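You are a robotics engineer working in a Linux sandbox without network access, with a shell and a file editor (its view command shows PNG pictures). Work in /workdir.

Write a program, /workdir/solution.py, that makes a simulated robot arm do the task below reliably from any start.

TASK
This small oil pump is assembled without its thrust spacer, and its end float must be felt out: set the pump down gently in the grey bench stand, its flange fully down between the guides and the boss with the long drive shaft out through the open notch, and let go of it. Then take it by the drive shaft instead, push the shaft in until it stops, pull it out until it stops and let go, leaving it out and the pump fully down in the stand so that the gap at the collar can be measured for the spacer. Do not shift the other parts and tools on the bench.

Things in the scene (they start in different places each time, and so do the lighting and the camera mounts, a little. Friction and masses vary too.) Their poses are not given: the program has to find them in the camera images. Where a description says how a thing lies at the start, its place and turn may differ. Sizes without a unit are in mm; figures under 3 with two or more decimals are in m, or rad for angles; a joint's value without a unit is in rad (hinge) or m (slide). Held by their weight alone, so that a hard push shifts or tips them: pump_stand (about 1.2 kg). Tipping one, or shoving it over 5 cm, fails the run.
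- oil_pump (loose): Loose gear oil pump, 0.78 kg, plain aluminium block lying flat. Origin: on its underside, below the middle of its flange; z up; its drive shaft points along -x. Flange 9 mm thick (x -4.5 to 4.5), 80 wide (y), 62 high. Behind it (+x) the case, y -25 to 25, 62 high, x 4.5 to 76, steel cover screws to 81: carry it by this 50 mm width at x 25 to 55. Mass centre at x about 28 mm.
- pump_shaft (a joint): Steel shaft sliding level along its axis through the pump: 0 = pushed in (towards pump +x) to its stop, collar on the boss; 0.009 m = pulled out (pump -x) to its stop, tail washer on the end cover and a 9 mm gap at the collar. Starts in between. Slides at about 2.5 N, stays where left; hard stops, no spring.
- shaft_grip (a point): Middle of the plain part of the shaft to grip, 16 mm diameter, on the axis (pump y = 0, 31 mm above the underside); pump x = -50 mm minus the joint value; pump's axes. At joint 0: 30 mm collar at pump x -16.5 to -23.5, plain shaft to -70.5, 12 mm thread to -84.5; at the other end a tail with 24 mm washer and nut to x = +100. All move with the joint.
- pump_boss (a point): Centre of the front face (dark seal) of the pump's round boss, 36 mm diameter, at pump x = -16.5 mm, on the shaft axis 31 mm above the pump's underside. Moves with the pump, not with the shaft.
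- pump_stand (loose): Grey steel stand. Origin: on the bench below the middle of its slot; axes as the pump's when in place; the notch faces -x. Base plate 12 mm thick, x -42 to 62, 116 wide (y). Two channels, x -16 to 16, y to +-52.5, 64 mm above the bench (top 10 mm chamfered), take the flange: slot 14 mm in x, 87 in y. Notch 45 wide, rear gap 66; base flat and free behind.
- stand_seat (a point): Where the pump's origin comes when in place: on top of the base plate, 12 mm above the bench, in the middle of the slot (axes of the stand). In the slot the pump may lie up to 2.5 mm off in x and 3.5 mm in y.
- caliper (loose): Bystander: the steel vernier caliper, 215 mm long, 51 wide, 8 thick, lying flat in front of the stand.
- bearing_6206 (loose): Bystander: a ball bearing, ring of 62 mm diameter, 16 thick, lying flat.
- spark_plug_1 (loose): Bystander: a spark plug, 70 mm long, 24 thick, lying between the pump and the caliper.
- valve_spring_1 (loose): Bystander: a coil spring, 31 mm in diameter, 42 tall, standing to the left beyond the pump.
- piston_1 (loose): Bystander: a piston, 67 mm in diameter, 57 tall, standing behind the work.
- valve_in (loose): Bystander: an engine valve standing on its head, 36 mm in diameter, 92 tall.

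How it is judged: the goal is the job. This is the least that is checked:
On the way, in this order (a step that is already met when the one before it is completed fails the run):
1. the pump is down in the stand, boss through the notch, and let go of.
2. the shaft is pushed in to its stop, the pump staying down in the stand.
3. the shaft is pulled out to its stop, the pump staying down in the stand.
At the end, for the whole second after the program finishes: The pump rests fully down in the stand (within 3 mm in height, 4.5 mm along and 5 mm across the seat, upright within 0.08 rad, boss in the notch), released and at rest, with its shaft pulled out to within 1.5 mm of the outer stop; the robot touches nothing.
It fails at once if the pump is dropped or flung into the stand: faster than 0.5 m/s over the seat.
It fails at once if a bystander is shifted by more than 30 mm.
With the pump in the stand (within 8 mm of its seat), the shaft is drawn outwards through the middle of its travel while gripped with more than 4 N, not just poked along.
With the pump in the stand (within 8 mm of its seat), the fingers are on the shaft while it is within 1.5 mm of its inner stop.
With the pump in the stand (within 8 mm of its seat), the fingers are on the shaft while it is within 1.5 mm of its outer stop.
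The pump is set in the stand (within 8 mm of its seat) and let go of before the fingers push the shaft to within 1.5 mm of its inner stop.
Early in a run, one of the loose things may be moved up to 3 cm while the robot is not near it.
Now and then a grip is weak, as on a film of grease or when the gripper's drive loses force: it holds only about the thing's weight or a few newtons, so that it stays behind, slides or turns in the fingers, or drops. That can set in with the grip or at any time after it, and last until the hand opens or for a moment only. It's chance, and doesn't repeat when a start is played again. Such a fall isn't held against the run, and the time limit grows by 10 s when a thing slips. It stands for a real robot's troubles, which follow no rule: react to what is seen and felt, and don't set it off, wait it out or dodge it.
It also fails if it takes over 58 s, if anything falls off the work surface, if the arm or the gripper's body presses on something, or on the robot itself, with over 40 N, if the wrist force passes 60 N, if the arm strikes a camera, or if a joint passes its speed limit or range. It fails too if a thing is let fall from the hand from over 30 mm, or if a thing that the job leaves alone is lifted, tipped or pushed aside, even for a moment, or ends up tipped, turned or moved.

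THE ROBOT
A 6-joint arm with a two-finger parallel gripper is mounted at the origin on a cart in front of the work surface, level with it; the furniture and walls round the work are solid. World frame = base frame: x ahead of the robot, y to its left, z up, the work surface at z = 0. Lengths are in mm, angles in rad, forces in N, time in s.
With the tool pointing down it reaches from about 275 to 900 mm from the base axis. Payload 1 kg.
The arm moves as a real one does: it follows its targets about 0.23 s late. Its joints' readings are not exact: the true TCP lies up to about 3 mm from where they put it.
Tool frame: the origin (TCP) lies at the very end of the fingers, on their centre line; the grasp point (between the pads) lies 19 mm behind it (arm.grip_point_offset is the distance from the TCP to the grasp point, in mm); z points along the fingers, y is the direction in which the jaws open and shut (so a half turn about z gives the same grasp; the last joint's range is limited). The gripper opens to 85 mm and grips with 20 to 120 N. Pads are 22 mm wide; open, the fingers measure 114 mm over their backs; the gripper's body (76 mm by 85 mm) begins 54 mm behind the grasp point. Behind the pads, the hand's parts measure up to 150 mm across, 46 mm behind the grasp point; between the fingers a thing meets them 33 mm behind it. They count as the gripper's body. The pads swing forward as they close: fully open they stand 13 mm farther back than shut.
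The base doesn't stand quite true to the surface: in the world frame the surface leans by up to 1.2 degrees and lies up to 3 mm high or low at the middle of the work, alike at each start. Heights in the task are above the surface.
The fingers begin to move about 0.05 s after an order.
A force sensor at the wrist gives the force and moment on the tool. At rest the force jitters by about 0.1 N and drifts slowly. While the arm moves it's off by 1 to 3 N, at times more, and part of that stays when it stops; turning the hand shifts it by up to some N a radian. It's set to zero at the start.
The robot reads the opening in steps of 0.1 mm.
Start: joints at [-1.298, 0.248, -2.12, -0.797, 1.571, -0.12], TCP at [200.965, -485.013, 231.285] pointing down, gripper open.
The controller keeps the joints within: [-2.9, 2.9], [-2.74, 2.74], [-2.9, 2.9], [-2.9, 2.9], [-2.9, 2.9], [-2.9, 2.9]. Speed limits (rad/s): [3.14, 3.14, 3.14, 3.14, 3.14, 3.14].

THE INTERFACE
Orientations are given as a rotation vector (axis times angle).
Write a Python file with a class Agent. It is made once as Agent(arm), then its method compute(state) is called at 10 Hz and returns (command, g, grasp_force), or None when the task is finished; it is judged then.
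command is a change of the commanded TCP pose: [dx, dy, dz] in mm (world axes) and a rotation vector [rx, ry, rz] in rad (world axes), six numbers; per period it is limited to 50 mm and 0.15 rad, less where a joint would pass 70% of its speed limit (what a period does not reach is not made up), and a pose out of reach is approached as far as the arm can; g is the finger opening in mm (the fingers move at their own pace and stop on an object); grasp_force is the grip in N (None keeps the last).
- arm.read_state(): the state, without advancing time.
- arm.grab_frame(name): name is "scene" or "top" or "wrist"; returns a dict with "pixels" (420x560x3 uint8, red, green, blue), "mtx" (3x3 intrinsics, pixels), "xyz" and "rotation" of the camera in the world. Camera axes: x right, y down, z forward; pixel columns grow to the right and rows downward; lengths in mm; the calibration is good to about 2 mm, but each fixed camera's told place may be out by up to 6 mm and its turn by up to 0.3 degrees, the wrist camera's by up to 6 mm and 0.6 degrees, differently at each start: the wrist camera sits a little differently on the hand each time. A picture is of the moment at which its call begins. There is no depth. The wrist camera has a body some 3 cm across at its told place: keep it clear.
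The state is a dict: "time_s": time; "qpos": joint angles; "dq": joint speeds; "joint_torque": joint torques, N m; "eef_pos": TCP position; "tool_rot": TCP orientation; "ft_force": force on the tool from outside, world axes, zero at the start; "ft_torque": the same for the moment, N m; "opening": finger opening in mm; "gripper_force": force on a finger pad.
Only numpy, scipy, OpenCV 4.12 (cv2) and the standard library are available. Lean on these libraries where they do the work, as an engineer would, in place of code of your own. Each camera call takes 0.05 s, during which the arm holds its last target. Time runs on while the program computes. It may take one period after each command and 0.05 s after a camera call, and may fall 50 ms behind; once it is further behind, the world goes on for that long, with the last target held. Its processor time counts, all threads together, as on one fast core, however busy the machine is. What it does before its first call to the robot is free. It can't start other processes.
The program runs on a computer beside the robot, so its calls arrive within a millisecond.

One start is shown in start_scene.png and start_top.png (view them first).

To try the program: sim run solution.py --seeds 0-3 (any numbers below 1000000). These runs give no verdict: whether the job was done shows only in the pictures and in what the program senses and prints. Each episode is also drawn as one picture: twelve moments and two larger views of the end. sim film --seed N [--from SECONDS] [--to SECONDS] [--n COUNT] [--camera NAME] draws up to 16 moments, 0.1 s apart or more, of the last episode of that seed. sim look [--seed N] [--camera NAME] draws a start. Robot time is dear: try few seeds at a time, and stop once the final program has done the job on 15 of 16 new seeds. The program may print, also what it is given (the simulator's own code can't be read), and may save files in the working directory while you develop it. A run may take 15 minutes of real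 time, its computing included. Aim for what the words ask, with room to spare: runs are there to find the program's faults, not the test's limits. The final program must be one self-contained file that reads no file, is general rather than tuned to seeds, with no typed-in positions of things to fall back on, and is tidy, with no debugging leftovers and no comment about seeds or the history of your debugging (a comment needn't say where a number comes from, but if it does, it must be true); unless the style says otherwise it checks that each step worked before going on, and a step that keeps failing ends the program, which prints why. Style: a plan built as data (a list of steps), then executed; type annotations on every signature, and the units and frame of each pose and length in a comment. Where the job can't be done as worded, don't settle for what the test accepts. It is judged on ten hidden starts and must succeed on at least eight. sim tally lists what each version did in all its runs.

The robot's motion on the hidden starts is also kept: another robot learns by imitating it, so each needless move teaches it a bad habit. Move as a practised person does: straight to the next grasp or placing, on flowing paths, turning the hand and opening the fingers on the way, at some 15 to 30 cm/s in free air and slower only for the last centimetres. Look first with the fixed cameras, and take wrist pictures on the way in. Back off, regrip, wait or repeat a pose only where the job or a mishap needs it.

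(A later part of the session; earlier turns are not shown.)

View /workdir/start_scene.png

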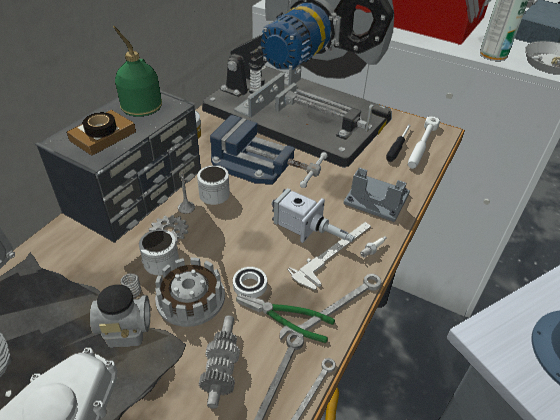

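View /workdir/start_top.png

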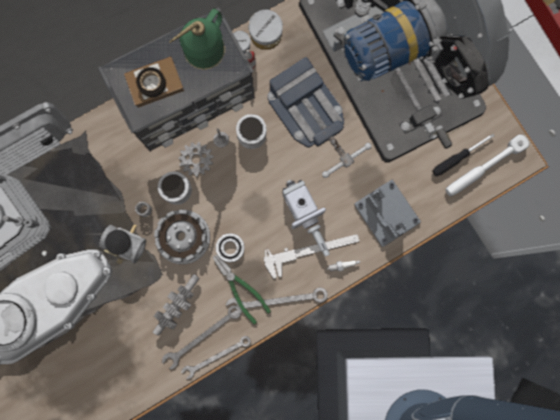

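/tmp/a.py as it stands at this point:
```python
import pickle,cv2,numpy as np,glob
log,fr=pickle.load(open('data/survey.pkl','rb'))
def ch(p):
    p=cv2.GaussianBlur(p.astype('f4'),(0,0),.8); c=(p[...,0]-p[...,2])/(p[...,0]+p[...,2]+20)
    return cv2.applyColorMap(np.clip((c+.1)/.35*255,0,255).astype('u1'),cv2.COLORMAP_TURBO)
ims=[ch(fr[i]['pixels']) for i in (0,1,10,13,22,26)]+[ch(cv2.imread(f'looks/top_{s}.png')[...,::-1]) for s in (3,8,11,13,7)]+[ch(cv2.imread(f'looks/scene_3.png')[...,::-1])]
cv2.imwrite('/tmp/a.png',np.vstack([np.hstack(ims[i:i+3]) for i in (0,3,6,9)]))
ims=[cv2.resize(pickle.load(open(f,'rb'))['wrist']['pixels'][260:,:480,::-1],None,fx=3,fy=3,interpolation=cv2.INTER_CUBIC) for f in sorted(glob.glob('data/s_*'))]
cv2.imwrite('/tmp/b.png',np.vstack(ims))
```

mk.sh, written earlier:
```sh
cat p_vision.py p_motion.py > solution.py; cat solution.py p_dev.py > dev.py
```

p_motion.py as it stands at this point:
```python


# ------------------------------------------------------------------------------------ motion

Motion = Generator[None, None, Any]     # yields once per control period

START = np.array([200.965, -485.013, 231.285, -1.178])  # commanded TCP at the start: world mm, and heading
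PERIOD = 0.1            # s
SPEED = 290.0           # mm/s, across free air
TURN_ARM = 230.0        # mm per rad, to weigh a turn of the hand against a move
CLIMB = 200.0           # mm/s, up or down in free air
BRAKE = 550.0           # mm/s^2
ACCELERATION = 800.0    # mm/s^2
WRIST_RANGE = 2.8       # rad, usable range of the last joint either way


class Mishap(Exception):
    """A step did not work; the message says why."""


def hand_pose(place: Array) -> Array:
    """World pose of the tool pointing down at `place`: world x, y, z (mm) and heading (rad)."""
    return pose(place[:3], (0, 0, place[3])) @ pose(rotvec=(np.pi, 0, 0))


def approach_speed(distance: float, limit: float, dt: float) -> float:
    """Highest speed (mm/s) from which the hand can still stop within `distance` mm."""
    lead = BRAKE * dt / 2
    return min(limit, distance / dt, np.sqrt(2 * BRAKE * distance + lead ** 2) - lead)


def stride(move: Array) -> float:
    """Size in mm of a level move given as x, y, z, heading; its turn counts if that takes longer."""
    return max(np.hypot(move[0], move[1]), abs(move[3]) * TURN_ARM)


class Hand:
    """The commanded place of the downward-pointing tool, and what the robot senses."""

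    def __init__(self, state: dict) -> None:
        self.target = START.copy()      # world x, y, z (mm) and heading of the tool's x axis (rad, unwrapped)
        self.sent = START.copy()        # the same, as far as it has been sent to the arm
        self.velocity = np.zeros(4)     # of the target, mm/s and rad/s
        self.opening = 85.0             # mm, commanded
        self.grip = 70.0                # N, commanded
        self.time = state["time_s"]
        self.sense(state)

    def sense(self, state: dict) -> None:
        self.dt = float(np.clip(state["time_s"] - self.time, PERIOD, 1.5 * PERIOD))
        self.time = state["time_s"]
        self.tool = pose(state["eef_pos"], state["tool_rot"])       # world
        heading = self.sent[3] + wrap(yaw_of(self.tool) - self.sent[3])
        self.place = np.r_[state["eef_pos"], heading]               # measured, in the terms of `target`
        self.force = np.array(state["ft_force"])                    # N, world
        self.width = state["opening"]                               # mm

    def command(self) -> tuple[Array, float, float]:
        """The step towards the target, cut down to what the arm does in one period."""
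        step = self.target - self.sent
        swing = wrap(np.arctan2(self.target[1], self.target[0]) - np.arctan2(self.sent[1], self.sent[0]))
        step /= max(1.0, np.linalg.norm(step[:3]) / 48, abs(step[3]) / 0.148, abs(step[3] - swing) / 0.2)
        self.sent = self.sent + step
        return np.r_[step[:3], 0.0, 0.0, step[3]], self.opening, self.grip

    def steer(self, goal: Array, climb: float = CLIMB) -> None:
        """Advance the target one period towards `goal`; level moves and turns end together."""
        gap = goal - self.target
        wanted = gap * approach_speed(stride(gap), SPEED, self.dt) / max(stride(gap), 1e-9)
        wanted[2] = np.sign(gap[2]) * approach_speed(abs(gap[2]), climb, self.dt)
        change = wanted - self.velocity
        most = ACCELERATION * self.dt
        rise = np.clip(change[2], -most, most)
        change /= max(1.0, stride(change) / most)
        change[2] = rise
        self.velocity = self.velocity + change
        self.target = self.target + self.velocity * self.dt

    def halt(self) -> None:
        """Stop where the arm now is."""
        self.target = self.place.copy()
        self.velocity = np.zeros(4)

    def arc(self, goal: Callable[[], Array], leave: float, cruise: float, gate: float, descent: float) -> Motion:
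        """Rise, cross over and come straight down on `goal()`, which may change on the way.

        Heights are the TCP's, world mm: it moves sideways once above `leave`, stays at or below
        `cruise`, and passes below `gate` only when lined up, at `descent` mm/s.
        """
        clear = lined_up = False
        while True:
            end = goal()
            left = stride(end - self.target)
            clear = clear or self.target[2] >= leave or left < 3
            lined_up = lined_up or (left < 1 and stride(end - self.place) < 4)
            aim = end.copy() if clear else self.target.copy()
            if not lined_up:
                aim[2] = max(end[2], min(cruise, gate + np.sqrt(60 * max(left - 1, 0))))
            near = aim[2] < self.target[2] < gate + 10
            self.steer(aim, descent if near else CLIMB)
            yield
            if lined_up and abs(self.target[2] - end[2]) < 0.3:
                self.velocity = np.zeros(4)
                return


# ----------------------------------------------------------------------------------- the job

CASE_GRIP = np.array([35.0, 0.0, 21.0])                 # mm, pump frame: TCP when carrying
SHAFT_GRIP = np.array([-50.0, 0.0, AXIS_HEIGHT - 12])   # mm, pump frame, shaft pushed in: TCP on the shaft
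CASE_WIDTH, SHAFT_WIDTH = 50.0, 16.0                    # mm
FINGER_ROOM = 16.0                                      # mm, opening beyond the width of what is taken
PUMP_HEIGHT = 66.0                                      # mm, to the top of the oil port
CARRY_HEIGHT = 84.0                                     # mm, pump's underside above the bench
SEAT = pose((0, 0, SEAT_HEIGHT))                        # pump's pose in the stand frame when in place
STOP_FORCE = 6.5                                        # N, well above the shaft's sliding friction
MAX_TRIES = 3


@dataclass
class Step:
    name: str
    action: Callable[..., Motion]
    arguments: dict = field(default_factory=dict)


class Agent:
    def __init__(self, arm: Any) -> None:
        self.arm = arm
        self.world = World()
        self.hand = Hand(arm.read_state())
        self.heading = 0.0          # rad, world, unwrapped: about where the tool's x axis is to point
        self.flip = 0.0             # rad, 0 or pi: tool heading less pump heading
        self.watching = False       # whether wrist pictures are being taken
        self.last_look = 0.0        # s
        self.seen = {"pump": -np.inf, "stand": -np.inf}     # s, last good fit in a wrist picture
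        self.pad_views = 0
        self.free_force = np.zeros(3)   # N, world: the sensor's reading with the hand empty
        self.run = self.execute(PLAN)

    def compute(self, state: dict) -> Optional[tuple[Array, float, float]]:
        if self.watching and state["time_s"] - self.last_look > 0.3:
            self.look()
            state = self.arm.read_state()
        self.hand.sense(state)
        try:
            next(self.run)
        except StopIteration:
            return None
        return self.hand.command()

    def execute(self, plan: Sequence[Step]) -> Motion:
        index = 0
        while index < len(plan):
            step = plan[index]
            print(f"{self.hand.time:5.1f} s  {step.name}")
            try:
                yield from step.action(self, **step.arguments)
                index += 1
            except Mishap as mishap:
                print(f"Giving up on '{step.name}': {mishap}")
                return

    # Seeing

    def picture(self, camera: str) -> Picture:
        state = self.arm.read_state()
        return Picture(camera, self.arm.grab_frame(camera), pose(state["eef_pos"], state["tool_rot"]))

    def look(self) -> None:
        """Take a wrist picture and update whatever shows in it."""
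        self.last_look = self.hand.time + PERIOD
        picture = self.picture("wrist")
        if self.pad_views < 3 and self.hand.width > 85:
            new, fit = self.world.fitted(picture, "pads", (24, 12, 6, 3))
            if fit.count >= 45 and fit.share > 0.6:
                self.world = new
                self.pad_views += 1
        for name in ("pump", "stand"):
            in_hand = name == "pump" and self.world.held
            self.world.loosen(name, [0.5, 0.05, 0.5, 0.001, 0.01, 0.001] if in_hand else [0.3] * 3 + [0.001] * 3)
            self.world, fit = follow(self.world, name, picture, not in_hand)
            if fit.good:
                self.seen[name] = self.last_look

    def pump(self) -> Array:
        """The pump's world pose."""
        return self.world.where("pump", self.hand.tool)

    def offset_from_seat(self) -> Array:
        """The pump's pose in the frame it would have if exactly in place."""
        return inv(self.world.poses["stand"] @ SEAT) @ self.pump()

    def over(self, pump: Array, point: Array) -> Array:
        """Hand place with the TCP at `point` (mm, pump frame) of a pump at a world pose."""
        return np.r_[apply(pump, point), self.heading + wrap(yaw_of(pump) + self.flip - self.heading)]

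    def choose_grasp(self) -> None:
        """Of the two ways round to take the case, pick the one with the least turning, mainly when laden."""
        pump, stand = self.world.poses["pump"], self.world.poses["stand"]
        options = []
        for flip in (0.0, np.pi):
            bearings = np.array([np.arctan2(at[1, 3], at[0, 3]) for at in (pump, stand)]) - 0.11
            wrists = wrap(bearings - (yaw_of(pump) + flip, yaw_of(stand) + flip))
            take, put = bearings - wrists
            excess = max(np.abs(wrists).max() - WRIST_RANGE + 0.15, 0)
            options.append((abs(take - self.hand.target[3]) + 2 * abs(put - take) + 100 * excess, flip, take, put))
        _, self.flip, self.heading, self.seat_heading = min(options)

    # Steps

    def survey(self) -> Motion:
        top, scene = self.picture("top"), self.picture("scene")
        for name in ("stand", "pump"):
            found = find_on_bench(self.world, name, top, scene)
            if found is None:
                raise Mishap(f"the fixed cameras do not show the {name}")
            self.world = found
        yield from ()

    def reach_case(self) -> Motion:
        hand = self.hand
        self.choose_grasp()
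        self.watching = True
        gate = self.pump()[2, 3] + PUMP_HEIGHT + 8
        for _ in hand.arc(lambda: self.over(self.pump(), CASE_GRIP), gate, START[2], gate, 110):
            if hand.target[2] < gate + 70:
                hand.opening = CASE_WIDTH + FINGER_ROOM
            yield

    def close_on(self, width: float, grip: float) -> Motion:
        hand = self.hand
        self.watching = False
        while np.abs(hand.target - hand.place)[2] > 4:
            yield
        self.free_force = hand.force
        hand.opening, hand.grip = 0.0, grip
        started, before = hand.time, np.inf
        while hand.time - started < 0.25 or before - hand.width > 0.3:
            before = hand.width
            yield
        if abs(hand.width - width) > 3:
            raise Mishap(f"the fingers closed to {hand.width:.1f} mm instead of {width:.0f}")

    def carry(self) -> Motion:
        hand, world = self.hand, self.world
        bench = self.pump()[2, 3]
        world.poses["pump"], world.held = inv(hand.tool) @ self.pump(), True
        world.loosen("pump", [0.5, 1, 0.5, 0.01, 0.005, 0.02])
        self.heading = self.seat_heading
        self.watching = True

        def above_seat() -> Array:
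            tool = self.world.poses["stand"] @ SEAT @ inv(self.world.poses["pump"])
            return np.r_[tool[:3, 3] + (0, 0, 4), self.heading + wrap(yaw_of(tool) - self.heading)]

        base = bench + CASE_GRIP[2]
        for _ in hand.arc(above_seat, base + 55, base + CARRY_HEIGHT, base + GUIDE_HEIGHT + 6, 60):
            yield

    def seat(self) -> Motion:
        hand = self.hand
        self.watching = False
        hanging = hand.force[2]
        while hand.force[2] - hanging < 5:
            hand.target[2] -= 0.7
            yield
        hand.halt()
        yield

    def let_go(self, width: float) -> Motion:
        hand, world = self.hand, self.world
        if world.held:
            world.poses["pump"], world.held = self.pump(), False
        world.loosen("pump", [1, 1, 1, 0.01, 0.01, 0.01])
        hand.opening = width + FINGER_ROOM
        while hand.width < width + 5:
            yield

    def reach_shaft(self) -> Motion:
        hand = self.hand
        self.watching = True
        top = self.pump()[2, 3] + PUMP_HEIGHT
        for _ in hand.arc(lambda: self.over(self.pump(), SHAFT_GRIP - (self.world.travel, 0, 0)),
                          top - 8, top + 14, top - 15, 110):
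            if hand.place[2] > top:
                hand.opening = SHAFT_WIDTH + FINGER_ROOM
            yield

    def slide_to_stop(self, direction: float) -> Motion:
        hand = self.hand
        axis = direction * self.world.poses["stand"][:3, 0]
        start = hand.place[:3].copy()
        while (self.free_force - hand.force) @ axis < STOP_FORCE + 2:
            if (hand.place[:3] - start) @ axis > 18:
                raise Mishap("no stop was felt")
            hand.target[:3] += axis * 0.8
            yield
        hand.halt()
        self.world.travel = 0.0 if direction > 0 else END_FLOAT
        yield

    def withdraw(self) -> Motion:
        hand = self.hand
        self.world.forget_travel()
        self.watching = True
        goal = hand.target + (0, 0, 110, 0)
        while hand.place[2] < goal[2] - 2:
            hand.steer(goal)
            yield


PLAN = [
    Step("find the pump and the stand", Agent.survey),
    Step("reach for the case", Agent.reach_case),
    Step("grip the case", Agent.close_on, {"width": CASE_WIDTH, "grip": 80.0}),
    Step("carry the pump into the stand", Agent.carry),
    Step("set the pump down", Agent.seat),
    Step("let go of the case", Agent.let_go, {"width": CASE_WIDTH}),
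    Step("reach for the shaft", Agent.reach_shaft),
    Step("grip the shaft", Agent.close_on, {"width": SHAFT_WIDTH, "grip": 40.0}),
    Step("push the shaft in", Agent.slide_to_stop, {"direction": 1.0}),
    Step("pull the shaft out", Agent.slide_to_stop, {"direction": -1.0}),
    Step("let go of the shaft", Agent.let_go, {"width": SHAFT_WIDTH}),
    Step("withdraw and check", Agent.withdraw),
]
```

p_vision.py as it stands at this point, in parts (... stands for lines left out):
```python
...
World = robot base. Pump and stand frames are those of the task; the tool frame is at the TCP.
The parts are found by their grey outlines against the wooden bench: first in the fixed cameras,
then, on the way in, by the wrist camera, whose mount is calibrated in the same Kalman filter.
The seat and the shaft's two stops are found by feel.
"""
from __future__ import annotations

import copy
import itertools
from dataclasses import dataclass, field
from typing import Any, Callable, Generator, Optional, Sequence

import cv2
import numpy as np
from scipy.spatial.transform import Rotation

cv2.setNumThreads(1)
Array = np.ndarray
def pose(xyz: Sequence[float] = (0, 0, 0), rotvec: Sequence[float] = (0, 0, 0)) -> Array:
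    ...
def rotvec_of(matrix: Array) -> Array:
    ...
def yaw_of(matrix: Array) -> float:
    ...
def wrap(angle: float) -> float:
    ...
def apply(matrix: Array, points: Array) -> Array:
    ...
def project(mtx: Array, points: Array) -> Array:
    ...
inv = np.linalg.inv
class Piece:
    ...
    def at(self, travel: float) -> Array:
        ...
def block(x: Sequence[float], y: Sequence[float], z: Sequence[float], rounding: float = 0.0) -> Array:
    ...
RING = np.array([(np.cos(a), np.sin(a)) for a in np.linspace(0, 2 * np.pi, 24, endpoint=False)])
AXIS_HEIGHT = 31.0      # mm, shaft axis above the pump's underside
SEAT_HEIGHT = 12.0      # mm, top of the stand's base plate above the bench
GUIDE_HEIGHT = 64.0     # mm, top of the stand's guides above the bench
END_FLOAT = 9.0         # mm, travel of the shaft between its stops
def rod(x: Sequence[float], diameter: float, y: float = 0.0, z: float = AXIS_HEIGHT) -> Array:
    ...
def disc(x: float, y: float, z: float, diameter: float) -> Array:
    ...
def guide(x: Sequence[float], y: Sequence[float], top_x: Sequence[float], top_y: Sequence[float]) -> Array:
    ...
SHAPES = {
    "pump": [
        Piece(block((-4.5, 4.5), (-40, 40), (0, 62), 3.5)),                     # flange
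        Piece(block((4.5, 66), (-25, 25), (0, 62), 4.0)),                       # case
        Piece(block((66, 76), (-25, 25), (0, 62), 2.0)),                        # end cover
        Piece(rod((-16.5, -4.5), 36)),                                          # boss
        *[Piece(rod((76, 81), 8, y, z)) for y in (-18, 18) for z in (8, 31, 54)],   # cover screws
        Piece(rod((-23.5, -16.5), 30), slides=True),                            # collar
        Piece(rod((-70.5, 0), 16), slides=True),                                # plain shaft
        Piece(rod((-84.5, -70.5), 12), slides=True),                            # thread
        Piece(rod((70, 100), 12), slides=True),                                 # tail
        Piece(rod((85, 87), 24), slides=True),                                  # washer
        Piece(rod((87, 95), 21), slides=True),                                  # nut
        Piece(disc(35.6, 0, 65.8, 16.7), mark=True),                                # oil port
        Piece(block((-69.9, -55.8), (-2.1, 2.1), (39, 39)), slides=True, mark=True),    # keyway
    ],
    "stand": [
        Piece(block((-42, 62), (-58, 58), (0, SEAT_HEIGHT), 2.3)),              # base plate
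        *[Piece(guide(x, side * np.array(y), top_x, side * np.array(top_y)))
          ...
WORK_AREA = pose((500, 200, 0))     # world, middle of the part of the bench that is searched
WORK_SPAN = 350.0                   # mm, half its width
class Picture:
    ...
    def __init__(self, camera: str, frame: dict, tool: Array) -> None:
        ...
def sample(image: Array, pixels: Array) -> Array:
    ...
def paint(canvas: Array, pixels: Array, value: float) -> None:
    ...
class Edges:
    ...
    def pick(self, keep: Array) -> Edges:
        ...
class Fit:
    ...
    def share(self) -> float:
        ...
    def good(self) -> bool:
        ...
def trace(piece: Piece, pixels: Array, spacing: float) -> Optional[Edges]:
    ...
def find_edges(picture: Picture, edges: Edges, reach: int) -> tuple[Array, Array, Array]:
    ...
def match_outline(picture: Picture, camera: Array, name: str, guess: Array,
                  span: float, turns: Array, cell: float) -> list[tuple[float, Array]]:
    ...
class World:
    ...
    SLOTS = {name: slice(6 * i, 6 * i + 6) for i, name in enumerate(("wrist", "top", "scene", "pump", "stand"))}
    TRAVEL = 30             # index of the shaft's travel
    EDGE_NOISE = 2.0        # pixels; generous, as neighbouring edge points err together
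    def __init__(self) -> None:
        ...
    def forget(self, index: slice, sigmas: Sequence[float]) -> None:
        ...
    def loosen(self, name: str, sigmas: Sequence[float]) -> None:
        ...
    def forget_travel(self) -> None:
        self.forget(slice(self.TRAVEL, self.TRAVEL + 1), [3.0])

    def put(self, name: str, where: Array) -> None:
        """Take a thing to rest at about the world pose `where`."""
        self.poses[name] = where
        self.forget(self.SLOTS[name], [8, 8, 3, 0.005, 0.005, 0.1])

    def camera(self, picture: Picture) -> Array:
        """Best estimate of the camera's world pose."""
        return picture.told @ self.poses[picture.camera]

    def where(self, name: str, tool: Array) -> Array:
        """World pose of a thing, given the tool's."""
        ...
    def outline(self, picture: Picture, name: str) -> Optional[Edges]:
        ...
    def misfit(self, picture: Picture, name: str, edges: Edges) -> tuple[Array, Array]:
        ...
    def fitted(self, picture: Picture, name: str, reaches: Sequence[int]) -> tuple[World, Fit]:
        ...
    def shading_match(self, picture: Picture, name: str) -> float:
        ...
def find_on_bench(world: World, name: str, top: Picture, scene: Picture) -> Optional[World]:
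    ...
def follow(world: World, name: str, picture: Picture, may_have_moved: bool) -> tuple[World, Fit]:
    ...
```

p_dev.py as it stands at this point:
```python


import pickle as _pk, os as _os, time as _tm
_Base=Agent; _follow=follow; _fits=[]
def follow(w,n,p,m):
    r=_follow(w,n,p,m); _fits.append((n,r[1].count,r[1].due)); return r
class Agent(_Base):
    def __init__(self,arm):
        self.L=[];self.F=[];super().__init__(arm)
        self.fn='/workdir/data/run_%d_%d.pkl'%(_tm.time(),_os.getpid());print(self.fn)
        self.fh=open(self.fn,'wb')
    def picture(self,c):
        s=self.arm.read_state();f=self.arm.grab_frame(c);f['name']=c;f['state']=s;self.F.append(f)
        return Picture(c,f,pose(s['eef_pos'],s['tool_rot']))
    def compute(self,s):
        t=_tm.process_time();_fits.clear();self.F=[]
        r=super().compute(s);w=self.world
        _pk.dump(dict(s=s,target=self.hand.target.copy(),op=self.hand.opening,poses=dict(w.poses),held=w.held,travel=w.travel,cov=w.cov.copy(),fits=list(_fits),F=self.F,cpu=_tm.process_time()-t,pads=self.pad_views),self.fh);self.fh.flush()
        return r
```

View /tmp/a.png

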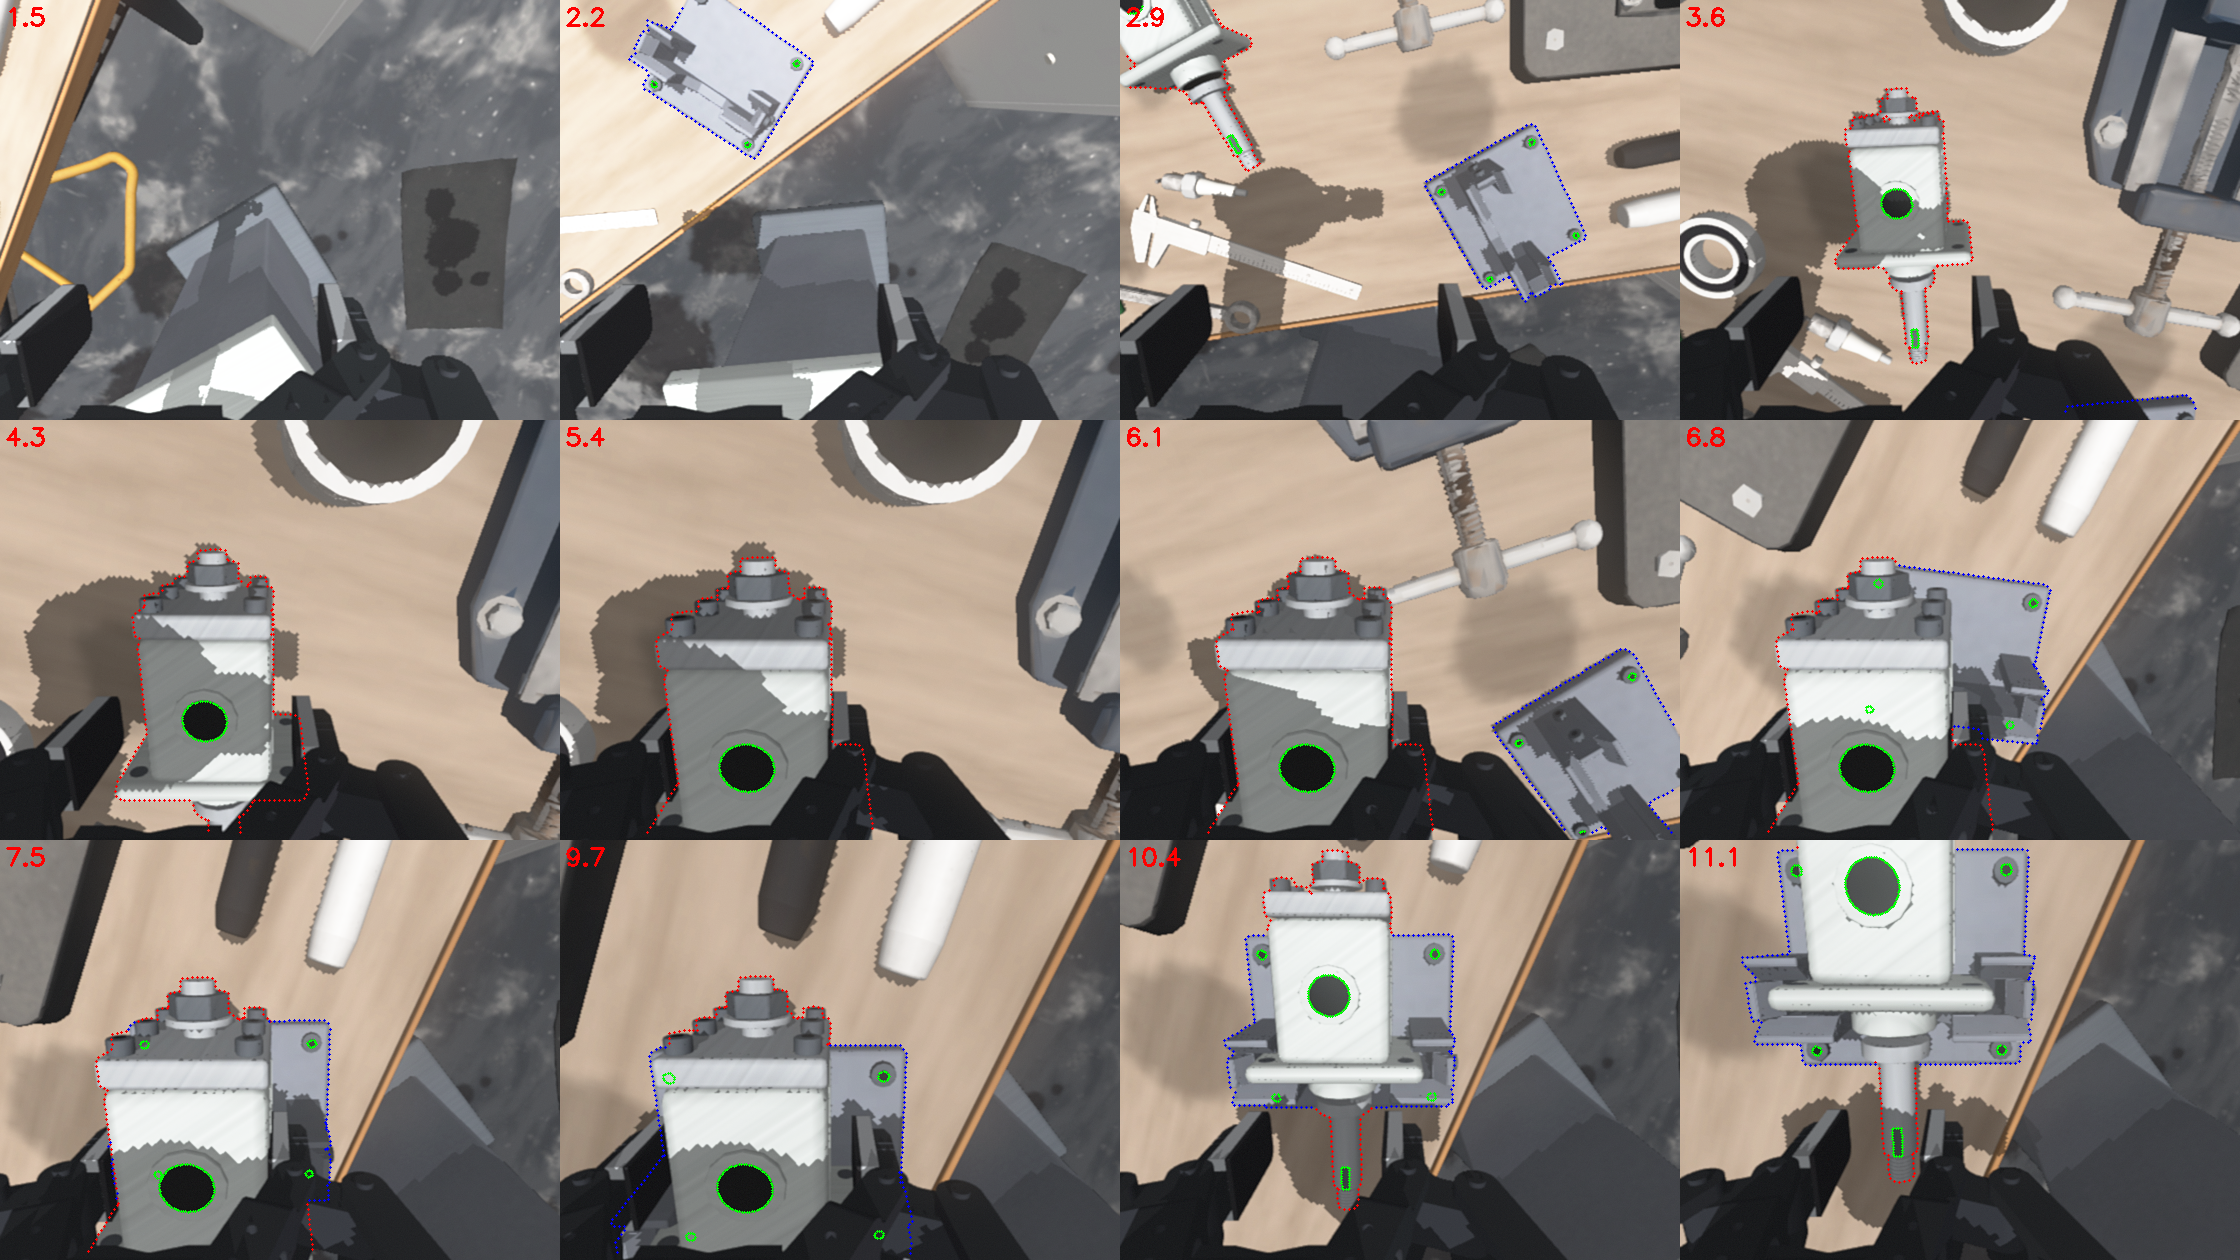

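```bash
cd /workdir; python - <<'E'
s=open('p_motion.py').read()
s=s[:s.index("    def arc(")]
s=s.replace('''def hand_pose(place: Array) -> Array:
    """World pose of the tool pointing down at `place`: world x, y, z (mm) and heading (rad)."""
    return pose(place[:3], (0, 0, place[3])) @ pose(rotvec=(np.pi, 0, 0))


''','')
s=s.replace("WRIST_RANGE = 2.8       # rad, usable range of the last joint either way","WRIST_RANGE = 2.65      # rad, range of the last joint that is planned for, either way\nWRIST_OFFSET = 0.11     # rad, last joint = bearing of the TCP - this - heading of the tool")
s=s.replace('''        self.time = state["time_s"]
        self.sense(state)
''','''        self.time = state["time_s"]     # s
        self.forces: deque[Array] = deque(maxlen=9)
        self.sense(state)
''').replace('''        self.width = state["opening"]                               # mm
''','''        self.width = state["opening"]                               # mm
        self.forces.append(self.force)

    def usual_force(self) -> Array:
        """Median force of the last second, N, world."""
        return np.median(self.forces, axis=0)
''').replace("self.grip = 70.0    ","self.grip = CASE_FORCE").replace("self.grip = CASE_FORCE","self.grip = 20.0    ")
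s+='''    def arc(self, goal: Callable[[], Array], leave: float, cruise: float, gate: float, descent: float) -> Motion:
        """Rise, cross over and come straight down on `goal()`, which may change on the way.

        Heights are the TCP's, world mm: it moves sideways once above `leave`, crosses no higher than
        `cruise`, and passes below `gate` only when lined up, at `descent` mm/s.
        """
        clear = lined_up = False
        deadline = self.time + 10
        while True:
            end = goal()
            left = stride(end - self.target)
            clear = clear or self.target[2] >= leave or left < 3
            lined_up = lined_up or (left < 3 and stride(end - self.place) < 10)
            aim = end.copy() if clear else self.target.copy()
            if not lined_up:
                aim[2] = max(end[2], min(cruise, gate + np.sqrt(60 * left)))
            self.steer(aim, descent if aim[2] < self.target[2] < gate + 10 else CLIMB)
            yield
            if lined_up and abs(self.target[2] - end[2]) < 0.3:
                self.velocity = np.zeros(4)
                return
            if self.time > deadline:
                raise Mishap("the arm did not get there")
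            if np.linalg.norm(self.force - self.usual_force()) > BUMP_FORCE:
                raise Mishap("the hand ran into something")

    def feel_down(self, speed: float, force: float, floor: float) -> Motion:
        """Sink at `speed` mm/s until pushed up by `force` N; returns False if it gets to `floor` (world mm)."""
        hanging = self.usual_force()[2]
        while self.force[2] - hanging < force and self.place[2] > floor:
            self.target[2] -= speed * self.dt
            yield
        self.target[2] = self.place[2]
        return self.place[2] > floor


# ----------------------------------------------------------------------------------- the job

CASE_GRIP = np.array([31.0, 0.0, 21.0])                 # mm, pump frame: TCP when carrying
SHAFT_GRIP = np.array([-50.0, 0.0, AXIS_HEIGHT - 12])   # mm, pump frame, shaft pushed in: TCP on the shaft
CASE_WIDTH, SHAFT_WIDTH = 50.0, 16.0                    # mm
FINGER_ROOM = 16.0                                      # mm, opening beyond the width of what is taken
PUMP_HEIGHT = 66.0                                      # mm, to the top of the oil port
CARRY_HEIGHT = 84.0                                     # mm, pump's underside above the bench
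VIEW_HEIGHT, SEARCH_HEIGHT = 140.0, 230.0               # mm, TCP above the bench when looking
SEAT = pose((0, 0, SEAT_HEIGHT))                        # the pump in the stand frame when in place
SHAFT_FRICTION = 2.5                                    # N, nominal
STOP_RISE = 0.9                                         # N above that friction; little more would slide the stand
STOP_TOLERANCE = 1.0                                    # mm, shaft from a stop as seen by the camera
MAX_FAILURES = 3                                        # of any one step, before the next ends the program


def lean(matrix: Array) -> float:
    """Angle between a pose's z axis and its parent's, rad."""
    return float(np.arccos(np.clip(matrix[2, 2], -1, 1)))


@dataclass
class Step:
    name: str
    action: Callable[..., Motion]
    arguments: dict = field(default_factory=dict)


class Agent:
    def __init__(self, arm: Any) -> None:
        self.arm = arm
        self.world = World()
        self.hand = Hand(arm.read_state())
        self.flip = 0.0                 # rad, 0 or pi: heading of the tool less that of the pump
        self.home: Optional[Array] = None   # world pose the pump was first taken from, known to be clear
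        self.free_force = np.zeros(3)   # N, world: the sensor's reading just before a grip
        self.shaft_tried = False        # whether the fingers have worked the shaft since the pump was seated
        self.shaft_was_in = False       # whether they have had it at its inner stop
        self.watching = False           # whether wrist pictures are being taken
        self.last_look = -np.inf        # s
        self.seen = {"pump": -np.inf, "stand": -np.inf}     # s, last good fit in a wrist picture
        self.pad_views = 0
        self.run = self.execute(PLAN)

    def compute(self, state: dict) -> Optional[tuple[Array, float, float]]:
        if self.watching and state["time_s"] - self.last_look > 0.3:
            self.look(state["time_s"])
            state = self.arm.read_state()
        self.hand.sense(state)
        try:
            next(self.run)
        except StopIteration:
            return None
        return self.hand.command()

    def execute(self, plan: Sequence[Step]) -> Motion:
        """Run the steps in turn; after a mishap, look again and take up the plan where it then applies."""
        failures: Counter[str] = Counter()
        index = 0
        while index < len(plan):
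            step = plan[index]
            print(f"{self.hand.time:5.1f} s  {step.name}")
            try:
                yield from step.action(self, **step.arguments)
                index += 1
            except Mishap as mishap:
                print(f"{self.hand.time:5.1f} s  could not {step.name}: {mishap}")
                failures[step.name] += 1
                try:
                    resume = yield from self.recover() if index else self.wait_a_moment(step)
                    if failures[step.name] > MAX_FAILURES:
                        raise Mishap(f"'{step.name}' failed {failures[step.name]} times")
                except Mishap as reason:
                    print(f"Giving up: {reason}")
                    return
                index = [each.action for each in plan].index(resume)
        print(f"Done: the pump is seated, with a gap of {self.world.travel:.1f} mm seen at the collar")

    # Seeing

    def picture(self, camera: str) -> Picture:
        state = self.arm.read_state()
        return Picture(camera, self.arm.grab_frame(camera), pose(state["eef_pos"], state["tool_rot"]))

    def look(self, now: float) -> None:
        """Take a wrist picture and update whatever shows in it."""
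        self.last_look = now
        picture = self.picture("wrist")
        if self.pad_views < 2 and self.hand.width > 84.5:
            new, fit = self.world.fitted(picture, "pads", (24, 12, 6, 3))
            if fit.count >= 45 and fit.share > 0.6:
                self.world = new
                self.pad_views += 1
        for name in ("stand", "pump"):
            in_hand = name == "pump" and self.world.held
            self.world.loosen(name, [1, 0.05, 1, 0.001, 0.02, 0.001] if in_hand else [0.3] * 3 + [0.002] * 3)
            self.world, fit = follow(self.world, name, picture, not in_hand)
            if fit.good:
                self.seen[name] = now

    def pump(self) -> Array:
        """The pump's world pose."""
        return self.world.where("pump", self.hand.tool)

    def bench(self) -> float:
        """Height of the bench top, world mm."""
        return self.world.poses["stand"][2, 3]

    def seated(self) -> bool:
        offset = inv(self.world.poses["stand"] @ SEAT) @ self.pump()
        return bool((np.abs(offset[:3, 3]) < (4.0, 4.8, 2.5)).all() and np.linalg.norm(rotvec_of(offset)) < 0.08)

    def place_at(self, pump: Array, point: Array, heading: float) -> Array:
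        """Hand place with the TCP at `point` (mm, pump frame) of a pump at a world pose, turned about to `heading`."""
        return np.r_[apply(pump, point), heading + wrap(yaw_of(pump) + self.flip - heading)]

    def heading_over(self, thing: Array, flip: float) -> tuple[float, float]:
        """Heading (rad, world, unwrapped) of the tool in line with a thing's world pose, and its last joint."""
        bearing = np.arctan2(thing[1, 3], thing[0, 3]) - WRIST_OFFSET
        joint = wrap(bearing - yaw_of(thing) - flip)
        return bearing - joint, joint

    def turning_cost(self, flip: float) -> float:
        """How much turning (rad) it takes to grip the case one way round; turning with the pump counts double."""
        (take, first), (put, second) = (self.heading_over(self.world.poses[name], flip) for name in ("pump", "stand"))
        excess = max(abs(first), abs(second), WRIST_RANGE) - WRIST_RANGE
        return abs(take - self.hand.target[3]) + 2 * abs(put - take) + 100 * excess

    # Steps

    def survey(self) -> Motion:
        top, scene = self.picture("top"), self.picture("scene")
        for name in ("stand", "pump"):
            found = find_on_bench(self.world, name, top, scene)
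            if found is None:
                raise Mishap(f"the fixed cameras do not show the {name}")
            self.world = found
        yield from ()

    def reach_case(self) -> Motion:
        hand = self.hand
        self.flip = min((0.0, np.pi), key=self.turning_cost)
        self.shaft_tried = self.shaft_was_in = False
        self.watching = True
        heading, _ = self.heading_over(self.pump(), self.flip)
        tilt = lean(self.pump())
        grip = CASE_GRIP + (0, 0, min(40 * tilt, 12))       # shallower on a leaning pump, to spare the palm
        gate = self.pump()[2, 3] + PUMP_HEIGHT + 8 + 40 * tilt
        cruise = max(hand.target[2], gate + 25)
        for _ in hand.arc(lambda: self.place_at(self.pump(), grip, heading), gate, cruise, gate,
                          110 if tilt < 0.05 else 35):
            if hand.target[2] < gate + 40:
                hand.opening = CASE_WIDTH + FINGER_ROOM
            if hand.target[2] < gate and hand.time - self.seen["pump"] > 1.2:
                raise Mishap("the pump is not where it was seen")
            yield

    def close_on(self, width: float, force: float) -> Motion:
        """Grip something `width` mm wide with `force` N."""
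        hand = self.hand
        self.watching = False
        while hand.place[2] - hand.target[2] > 2.5:
            yield
        hand.opening, hand.grip = 0.0, force
        yield
        self.free_force = np.mean(list(hand.forces)[-2:], axis=0)
        before = np.inf
        while before - hand.width > 1.0:
            before = hand.width
            yield
        if abs(hand.width - width) > 4:
            raise Mishap(f"the fingers closed to {hand.width:.1f} mm instead of {width:.0f}")

    def carry(self) -> Motion:
        """Lift the pump, take it across and lower its flange between the guides, to just above the seat."""
        hand = self.hand
        if self.home is None:
            self.home = self.pump()
        self.world.take(hand.tool)
        self.watching = True
        gripped, lifted_from, started = self.world.poses["pump"], hand.place[2], hand.time
        heading, _ = self.heading_over(self.world.poses["stand"], self.flip)
        low = self.bench() + CASE_GRIP[2]       # world mm, TCP when the pump would be on the bench
        gate = low + GUIDE_HEIGHT + 6

        def above_seat() -> Array:
            tool = self.world.poses["stand"] @ SEAT @ inv(self.world.poses["pump"])
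            return np.r_[tool[:3, 3] + (0, 0, 2), heading + wrap(yaw_of(tool) - heading)]

        near_stand = np.linalg.norm(above_seat()[:2] - hand.place[:2]) < 90
        light = 0
        for _ in hand.arc(above_seat, low + (CARRY_HEIGHT - 2 if near_stand else 55), low + CARRY_HEIGHT, gate, 55):
            in_hand = self.world.poses["pump"]
            aloft = hand.place[2] > lifted_from + 8
            light = light + 1 if aloft and self.free_force[2] - hand.force[2] < 2.5 else 0
            if light >= 2 or hand.width < CASE_WIDTH - 6:
                raise Mishap("the pump's weight has left the hand")
            if hand.velocity[2] < 0 and hand.target[2] < gate - 8:
                self.watching = False           # lined up and going into the slot
                if self.seen["stand"] < started:
                    raise Mishap("the stand is not where it was seen")
            elif hand.time - max(self.seen["pump"], started) > 0.9:
                raise Mishap("the pump no longer shows where it was gripped")
            elif aloft and (abs(in_hand[2, 0]) > 0.045 or np.linalg.norm((in_hand - gripped)[:3, 3]) > 5):
                raise Mishap("the pump is not straight in the fingers")
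            yield

    def seat(self) -> Motion:
        hand = self.hand
        if not (yield from hand.feel_down(8, 3.0, hand.target[2] - 6)):
            raise Mishap("the seat was not felt")
        if self.pump()[2, 3] - self.bench() > SEAT_HEIGHT + 8:
            raise Mishap("the pump stopped short of the seat")

    def let_go(self, width: float) -> Motion:
        """Open the fingers from something `width` mm wide."""
        hand = self.hand
        self.world.release(hand.tool)
        hand.opening = width + FINGER_ROOM
        deadline = hand.time + 2
        while hand.width < width + 4:
            if hand.time > deadline:
                raise Mishap("the fingers do not open")
            yield

    def reach_shaft(self) -> Motion:
        hand = self.hand
        self.watching = True
        started = hand.time
        heading, _ = self.heading_over(self.world.poses["stand"], self.flip)
        top = self.bench() + SEAT_HEIGHT + PUMP_HEIGHT      # world mm
        for _ in hand.arc(lambda: self.place_at(self.pump(), SHAFT_GRIP - (self.world.travel, 0, 0), heading),
                          top - 6, max(top + 14, hand.target[2]), top - 15, 110):
            if hand.place[2] > top:
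                hand.opening = SHAFT_WIDTH + FINGER_ROOM
            if hand.velocity[2] < 0 and hand.target[2] < top - 15:
                if self.seen["pump"] < started or not self.seated():
                    raise Mishap("the pump is not seen to be down in the stand")
            yield

    def slide_to_stop(self, stop: float) -> Motion:
        """Slide the shaft until its stop at a travel of `stop` mm is felt, yielding up, down and sideways."""
        hand = self.hand
        inwards = stop == 0
        if inwards and self.shaft_was_in:
            return
        self.shaft_tried = True
        axis = self.world.poses["stand"][:3, 0] * (1 if inwards else -1)    # world
        expected = abs(stop - self.world.travel)                            # mm
        start, before = hand.place[:3].copy(), 0.0
        sliding: list[float] = []                                           # N, resistance on the way
        firm = 0
        while firm < 2:
            load = hand.force - self.free_force
            resistance, moved = -load @ axis, (hand.place[:3] - start) @ axis
            if 0.7 < moved < expected - 1:
                sliding.append(resistance)
            friction = np.clip(np.median(sliding), 2.0, 3.2) if sliding else SHAFT_FRICTION
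            firm = firm + 1 if moved > expected - 1 and resistance > friction + STOP_RISE else 0
            if moved > expected + 6:
                raise Mishap("no stop was felt, so the fingers may be slipping")
            if resistance > BUMP_FORCE:
                raise Mishap("the shaft is stuck short of its stop")
            coasting = 2.5 * (moved - before)       # mm that the lagging arm has still to go
            speed = 12.0 if moved + coasting < expected - 1.5 else 4.0
            hand.target[:3] += axis * speed * hand.dt + np.clip(0.04 * (load + resistance * axis), -0.3, 0.3)
            before = moved
            yield
        hand.target[:3] -= axis * ((hand.target - hand.place)[:3] @ axis)
        self.world.travel = stop
        self.shaft_was_in = True

    def rise(self, height: float) -> Motion:
        """Go straight up to `height` mm above the bench, opening the hand fully and looking on the way."""
        hand = self.hand
        self.watching = True
        goal = hand.target.copy()
        goal[2] = max(goal[2], self.bench() + height)
        while hand.place[2] < goal[2] - 3:
            if hand.place[2] > self.bench() + SEAT_HEIGHT + PUMP_HEIGHT - 15 and hand.width > 85 - 30 or \\
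                    hand.place[2] > self.bench() + GUIDE_HEIGHT:
                hand.opening = 85.0
            hand.steer(goal)
            yield
        self.look(hand.time)

    def withdraw(self) -> Motion:
        self.world.forget_travel()
        started = self.hand.time
        yield from self.rise(VIEW_HEIGHT)
        if self.seen["pump"] < started or not self.seated():
            raise Mishap("the pump is not seen to be down in the stand")
        if self.world.travel < END_FLOAT - STOP_TOLERANCE:
            raise Mishap(f"the gap is only {self.world.travel:.1f} mm")

    # Recovery

    def wait_a_moment(self, step: Step) -> Motion:
        yield
        return step.action

    def put_back(self) -> Motion:
        """Set a badly held pump down where it was first taken from."""
        hand = self.hand
        heading, _ = self.heading_over(self.home, self.flip)
        place = self.place_at(self.home, CASE_GRIP, heading)
        low = place[2]                          # world mm, TCP when a well held pump would be on the bench
        if stride(place - hand.place) < 10:
            place = hand.place.copy()
        place[2] = min(hand.place[2], low + 35)
        for _ in hand.arc(lambda: place, low + CARRY_HEIGHT, low + CARRY_HEIGHT + 10, low + CARRY_HEIGHT, 80):
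            if hand.width < CASE_WIDTH - 6:
                return
            yield
        yield from hand.feel_down(15, 8.0, low - 2)

    def recover(self) -> Motion:
        """Empty the hand, rise and find the pump again; returns the action to go on from."""
        hand = self.hand
        hand.halt()
        self.watching = False
        yield
        if self.world.held and hand.width > CASE_WIDTH - 6 and not self.seated():
            yield from self.put_back()
            hand.halt()
        if hand.opening == 0:
            on_shaft = self.shaft_tried and not self.world.held
            yield from self.let_go(SHAFT_WIDTH if on_shaft else CASE_WIDTH)
        if self.pump()[2, 3] > self.bench() + 5 and not self.seated():
            where = self.pump()
            self.world.put("pump", pose((where[0, 3], where[1, 3], self.bench()), (0, 0, yaw_of(where))))
        self.world.forget_travel()
        yield from self.rise(VIEW_HEIGHT)
        if self.seen["pump"] < self.last_look:
            yield from self.rise(SEARCH_HEIGHT)
            found = find_fallen(self.world, self.picture("wrist"), self.picture("scene"))
            if found is None:
                raise Mishap("the pump cannot be found the right way up")
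            self.world = found
        if not self.seated():
            return Agent.reach_case
        self.shaft_was_in |= self.shaft_tried and self.world.travel < STOP_TOLERANCE
        return Agent.reach_shaft


PLAN = [
    Step("find the pump and the stand", Agent.survey),
    Step("reach for the case", Agent.reach_case),
    Step("grip the case", Agent.close_on, {"width": CASE_WIDTH, "force": 70.0}),
    Step("carry the pump into the stand", Agent.carry),
    Step("set the pump down", Agent.seat),
    Step("let go of the case", Agent.let_go, {"width": CASE_WIDTH}),
    Step("reach for the shaft", Agent.reach_shaft),
    Step("grip the shaft", Agent.close_on, {"width": SHAFT_WIDTH, "force": 25.0}),
    Step("push the shaft in", Agent.slide_to_stop, {"stop": 0.0}),
    Step("pull the shaft out", Agent.slide_to_stop, {"stop": END_FLOAT}),
    Step("let go of the shaft", Agent.let_go, {"width": SHAFT_WIDTH}),
    Step("withdraw and check the gap", Agent.withdraw),
]
'''
s=s.replace('''hand.place[2] > self.bench() + SEAT_HEIGHT + PUMP_HEIGHT - 15 and hand.width > 85 - 30 or \\
                    hand.place[2] > self.bench() + GUIDE_HEIGHT:''','hand.place[2] > self.bench() + GUIDE_HEIGHT:')
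s=s.replace("WRIST_RANGE = 2.65","BUMP_FORCE = 14.0       # N, more than the pump's weight and the sensor's errors explain\nWRIST_RANGE = 2.65")
open('p_motion.py','w').write(s)
s=open('p_vision.py').read()
s=s.replace("import itertools\n","import itertools\nfrom collections import Counter, deque\n")
s=s.replace('''    def camera(self''','''    def take(self, tool: Array) -> None:
        """From now on the pump moves with the tool, which is at this world pose."""
        self.poses["pump"], self.held = inv(tool) @ self.poses["pump"], True
        self.loosen("pump", [0.5, 1, 0.5, 0.01, 0.005, 0.02])

    def release(self, tool: Array) -> None:
        """The fingers open, with the tool at this world pose; the pump and the stand may have shifted."""
        self.poses["pump"], self.held = self.where("pump", tool), False
        self.loosen("pump", [1.5, 1.5, 1, 0.02, 0.02, 0.02])
        self.loosen("stand", [1, 1, 0, 0, 0, 0.01])

    def camera(self''')
s+='''

def find_fallen(world: World, wrist: Picture, scene: Picture) -> Optional[World]:
    return None
'''
open('p_vision.py','w').write(s)
E
sed -i 's/    def picture(self,c):/    def picture(self,c):/' p_dev.py; sed -i 's/^class Agent(_Base):/class _Dev:/' p_dev.py
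python - <<'E'
open('/workdir/p_dev.py','w').write('''

import pickle as _pk, os as _os, time as _tm
_follow=follow; _fits=[]; _F=[]; _fh=[]
def follow(w,n,p,m):
    r=_follow(w,n,p,m); _fits.append((n,r[1].count,r[1].due)); return r
def _picture(self,c):
    s=self.arm.read_state();f=self.arm.grab_frame(c);f['name']=c;f['state']=s;_F.append(f)
    return Picture(c,f,pose(s['eef_pos'],s['tool_rot']))
_compute=Agent.compute
def _inject(self,s,r): return r
def _comp(self,s):
    if not _fh:
        fn='/workdir/data/run_%d_%d.pkl'%(_tm.time(),_os.getpid());print(fn);_fh.append(open(fn,'wb'))
    t=_tm.process_time();_fits.clear();_F.clear()
    r=_compute(self,s);w=self.world
    _pk.dump(dict(s=s,target=self.hand.target.copy(),op=self.hand.opening,poses=dict(w.poses),held=w.held,travel=w.travel,cov=w.cov.copy(),fits=list(_fits),F=_F,cpu=_tm.process_time()-t,pads=self.pad_views),_fh[0]);_fh[0].flush()
    if r is None: print('flip',round(self.flip,1),'rel',np.round((inv(w.poses['stand']@SEAT)@self.pump())[:3,3],1))
    return _inject(self,s,r) if r else r
Agent.compute=_comp;Agent.picture=_picture
''')
E
sh mk.sh; sim run dev.py --seeds 5,11
```

```text
seed 5: ran (23.54 s, 0.14 s of it while the program computed)
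  peaks (forces smoothed over 0.04 s; joint_speed as a share of its limit): {'wrist_N': 15.11, 'joint_speed': 0.52}
  printed:
    /workdir/data/run_1799221450_2243.pkl
      0.0 s  find the pump and the stand
      0.0 s  reach for the case
      4.3 s  grip the case
      4.9 s  carry the pump into the stand
      5.3 s  could not carry the pump into the stand: the hand ran into something
     10.3 s  reach for the case
     11.4 s  grip the case
     11.8 s  carry the pump into the stand
     14.5 s  set the pump down
     15.3 s  let go of the case
     15.4 s  reach for the shaft
     17.0 s  grip the shaft
     17.5 s  push the shaft in
     18.6 s  pull the shaft out
     21.0 s  let go of the shaft
     21.1 s  withdraw and check the gap
    Done: the pump is seated, with a gap of 9.1 mm seen at the collar
    flip 0.0 rel [-2.4  3.7 -0.7]
seed 11: ran (33.7 s, 0.15 s of it while the program computed)
  peaks (forces smoothed over 0.04 s; joint_speed as a share of its limit): {'wrist_N': 11.4, 'joint_speed': 0.35}
  printed:
    /workdir/data/run_1799221450_2242.pkl
      0.0 s  find the pump and the stand
      0.0 s  reach for the case
      4.3 s  grip the case
      5.0 s  carry the pump into the stand
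      7.8 s  set the pump down
      8.7 s  let go of the case
      8.8 s  reach for the shaft
     10.4 s  grip the shaft
     10.9 s  push the shaft in
     12.9 s  pull the shaft out
     15.6 s  could not pull the shaft out: no stop was felt, so the fingers may be slipping
     16.9 s  reach for the shaft
     17.7 s  grip the shaft
     18.2 s  push the shaft in
     18.2 s  pull the shaft out
     19.3 s  let go of the shaft
     19.4 s  withdraw and check the gap
     20.4 s  could not withdraw and check the gap: the pump is not seen to be down in the stand
     20.6 s  reach for the case
     21.9 s  grip the case
     22.5 s  carry the pump into the stand
     22.8 s  set the pump down
     22.8 s  could not set the pump down: the seat was not felt
     24.0 s  reach for the shaft
     25.3 s  grip the shaft
     25.9 s  push the shaft in
     28.6 s  pull the shaft out
     31.2 s  let go of the shaft
     31.3 s  withdraw and check the gap
    Done: the pump is seated, with a gap of 9.4 mm seen at the collar
    flip 0.0 rel [-2.5  0.8 -1.8]
seed 5 drawn, picture: /workdir/pics/film_9_5.png
seed 11 drawn, picture: /workdir/pics/film_9_11.png
2 run
```

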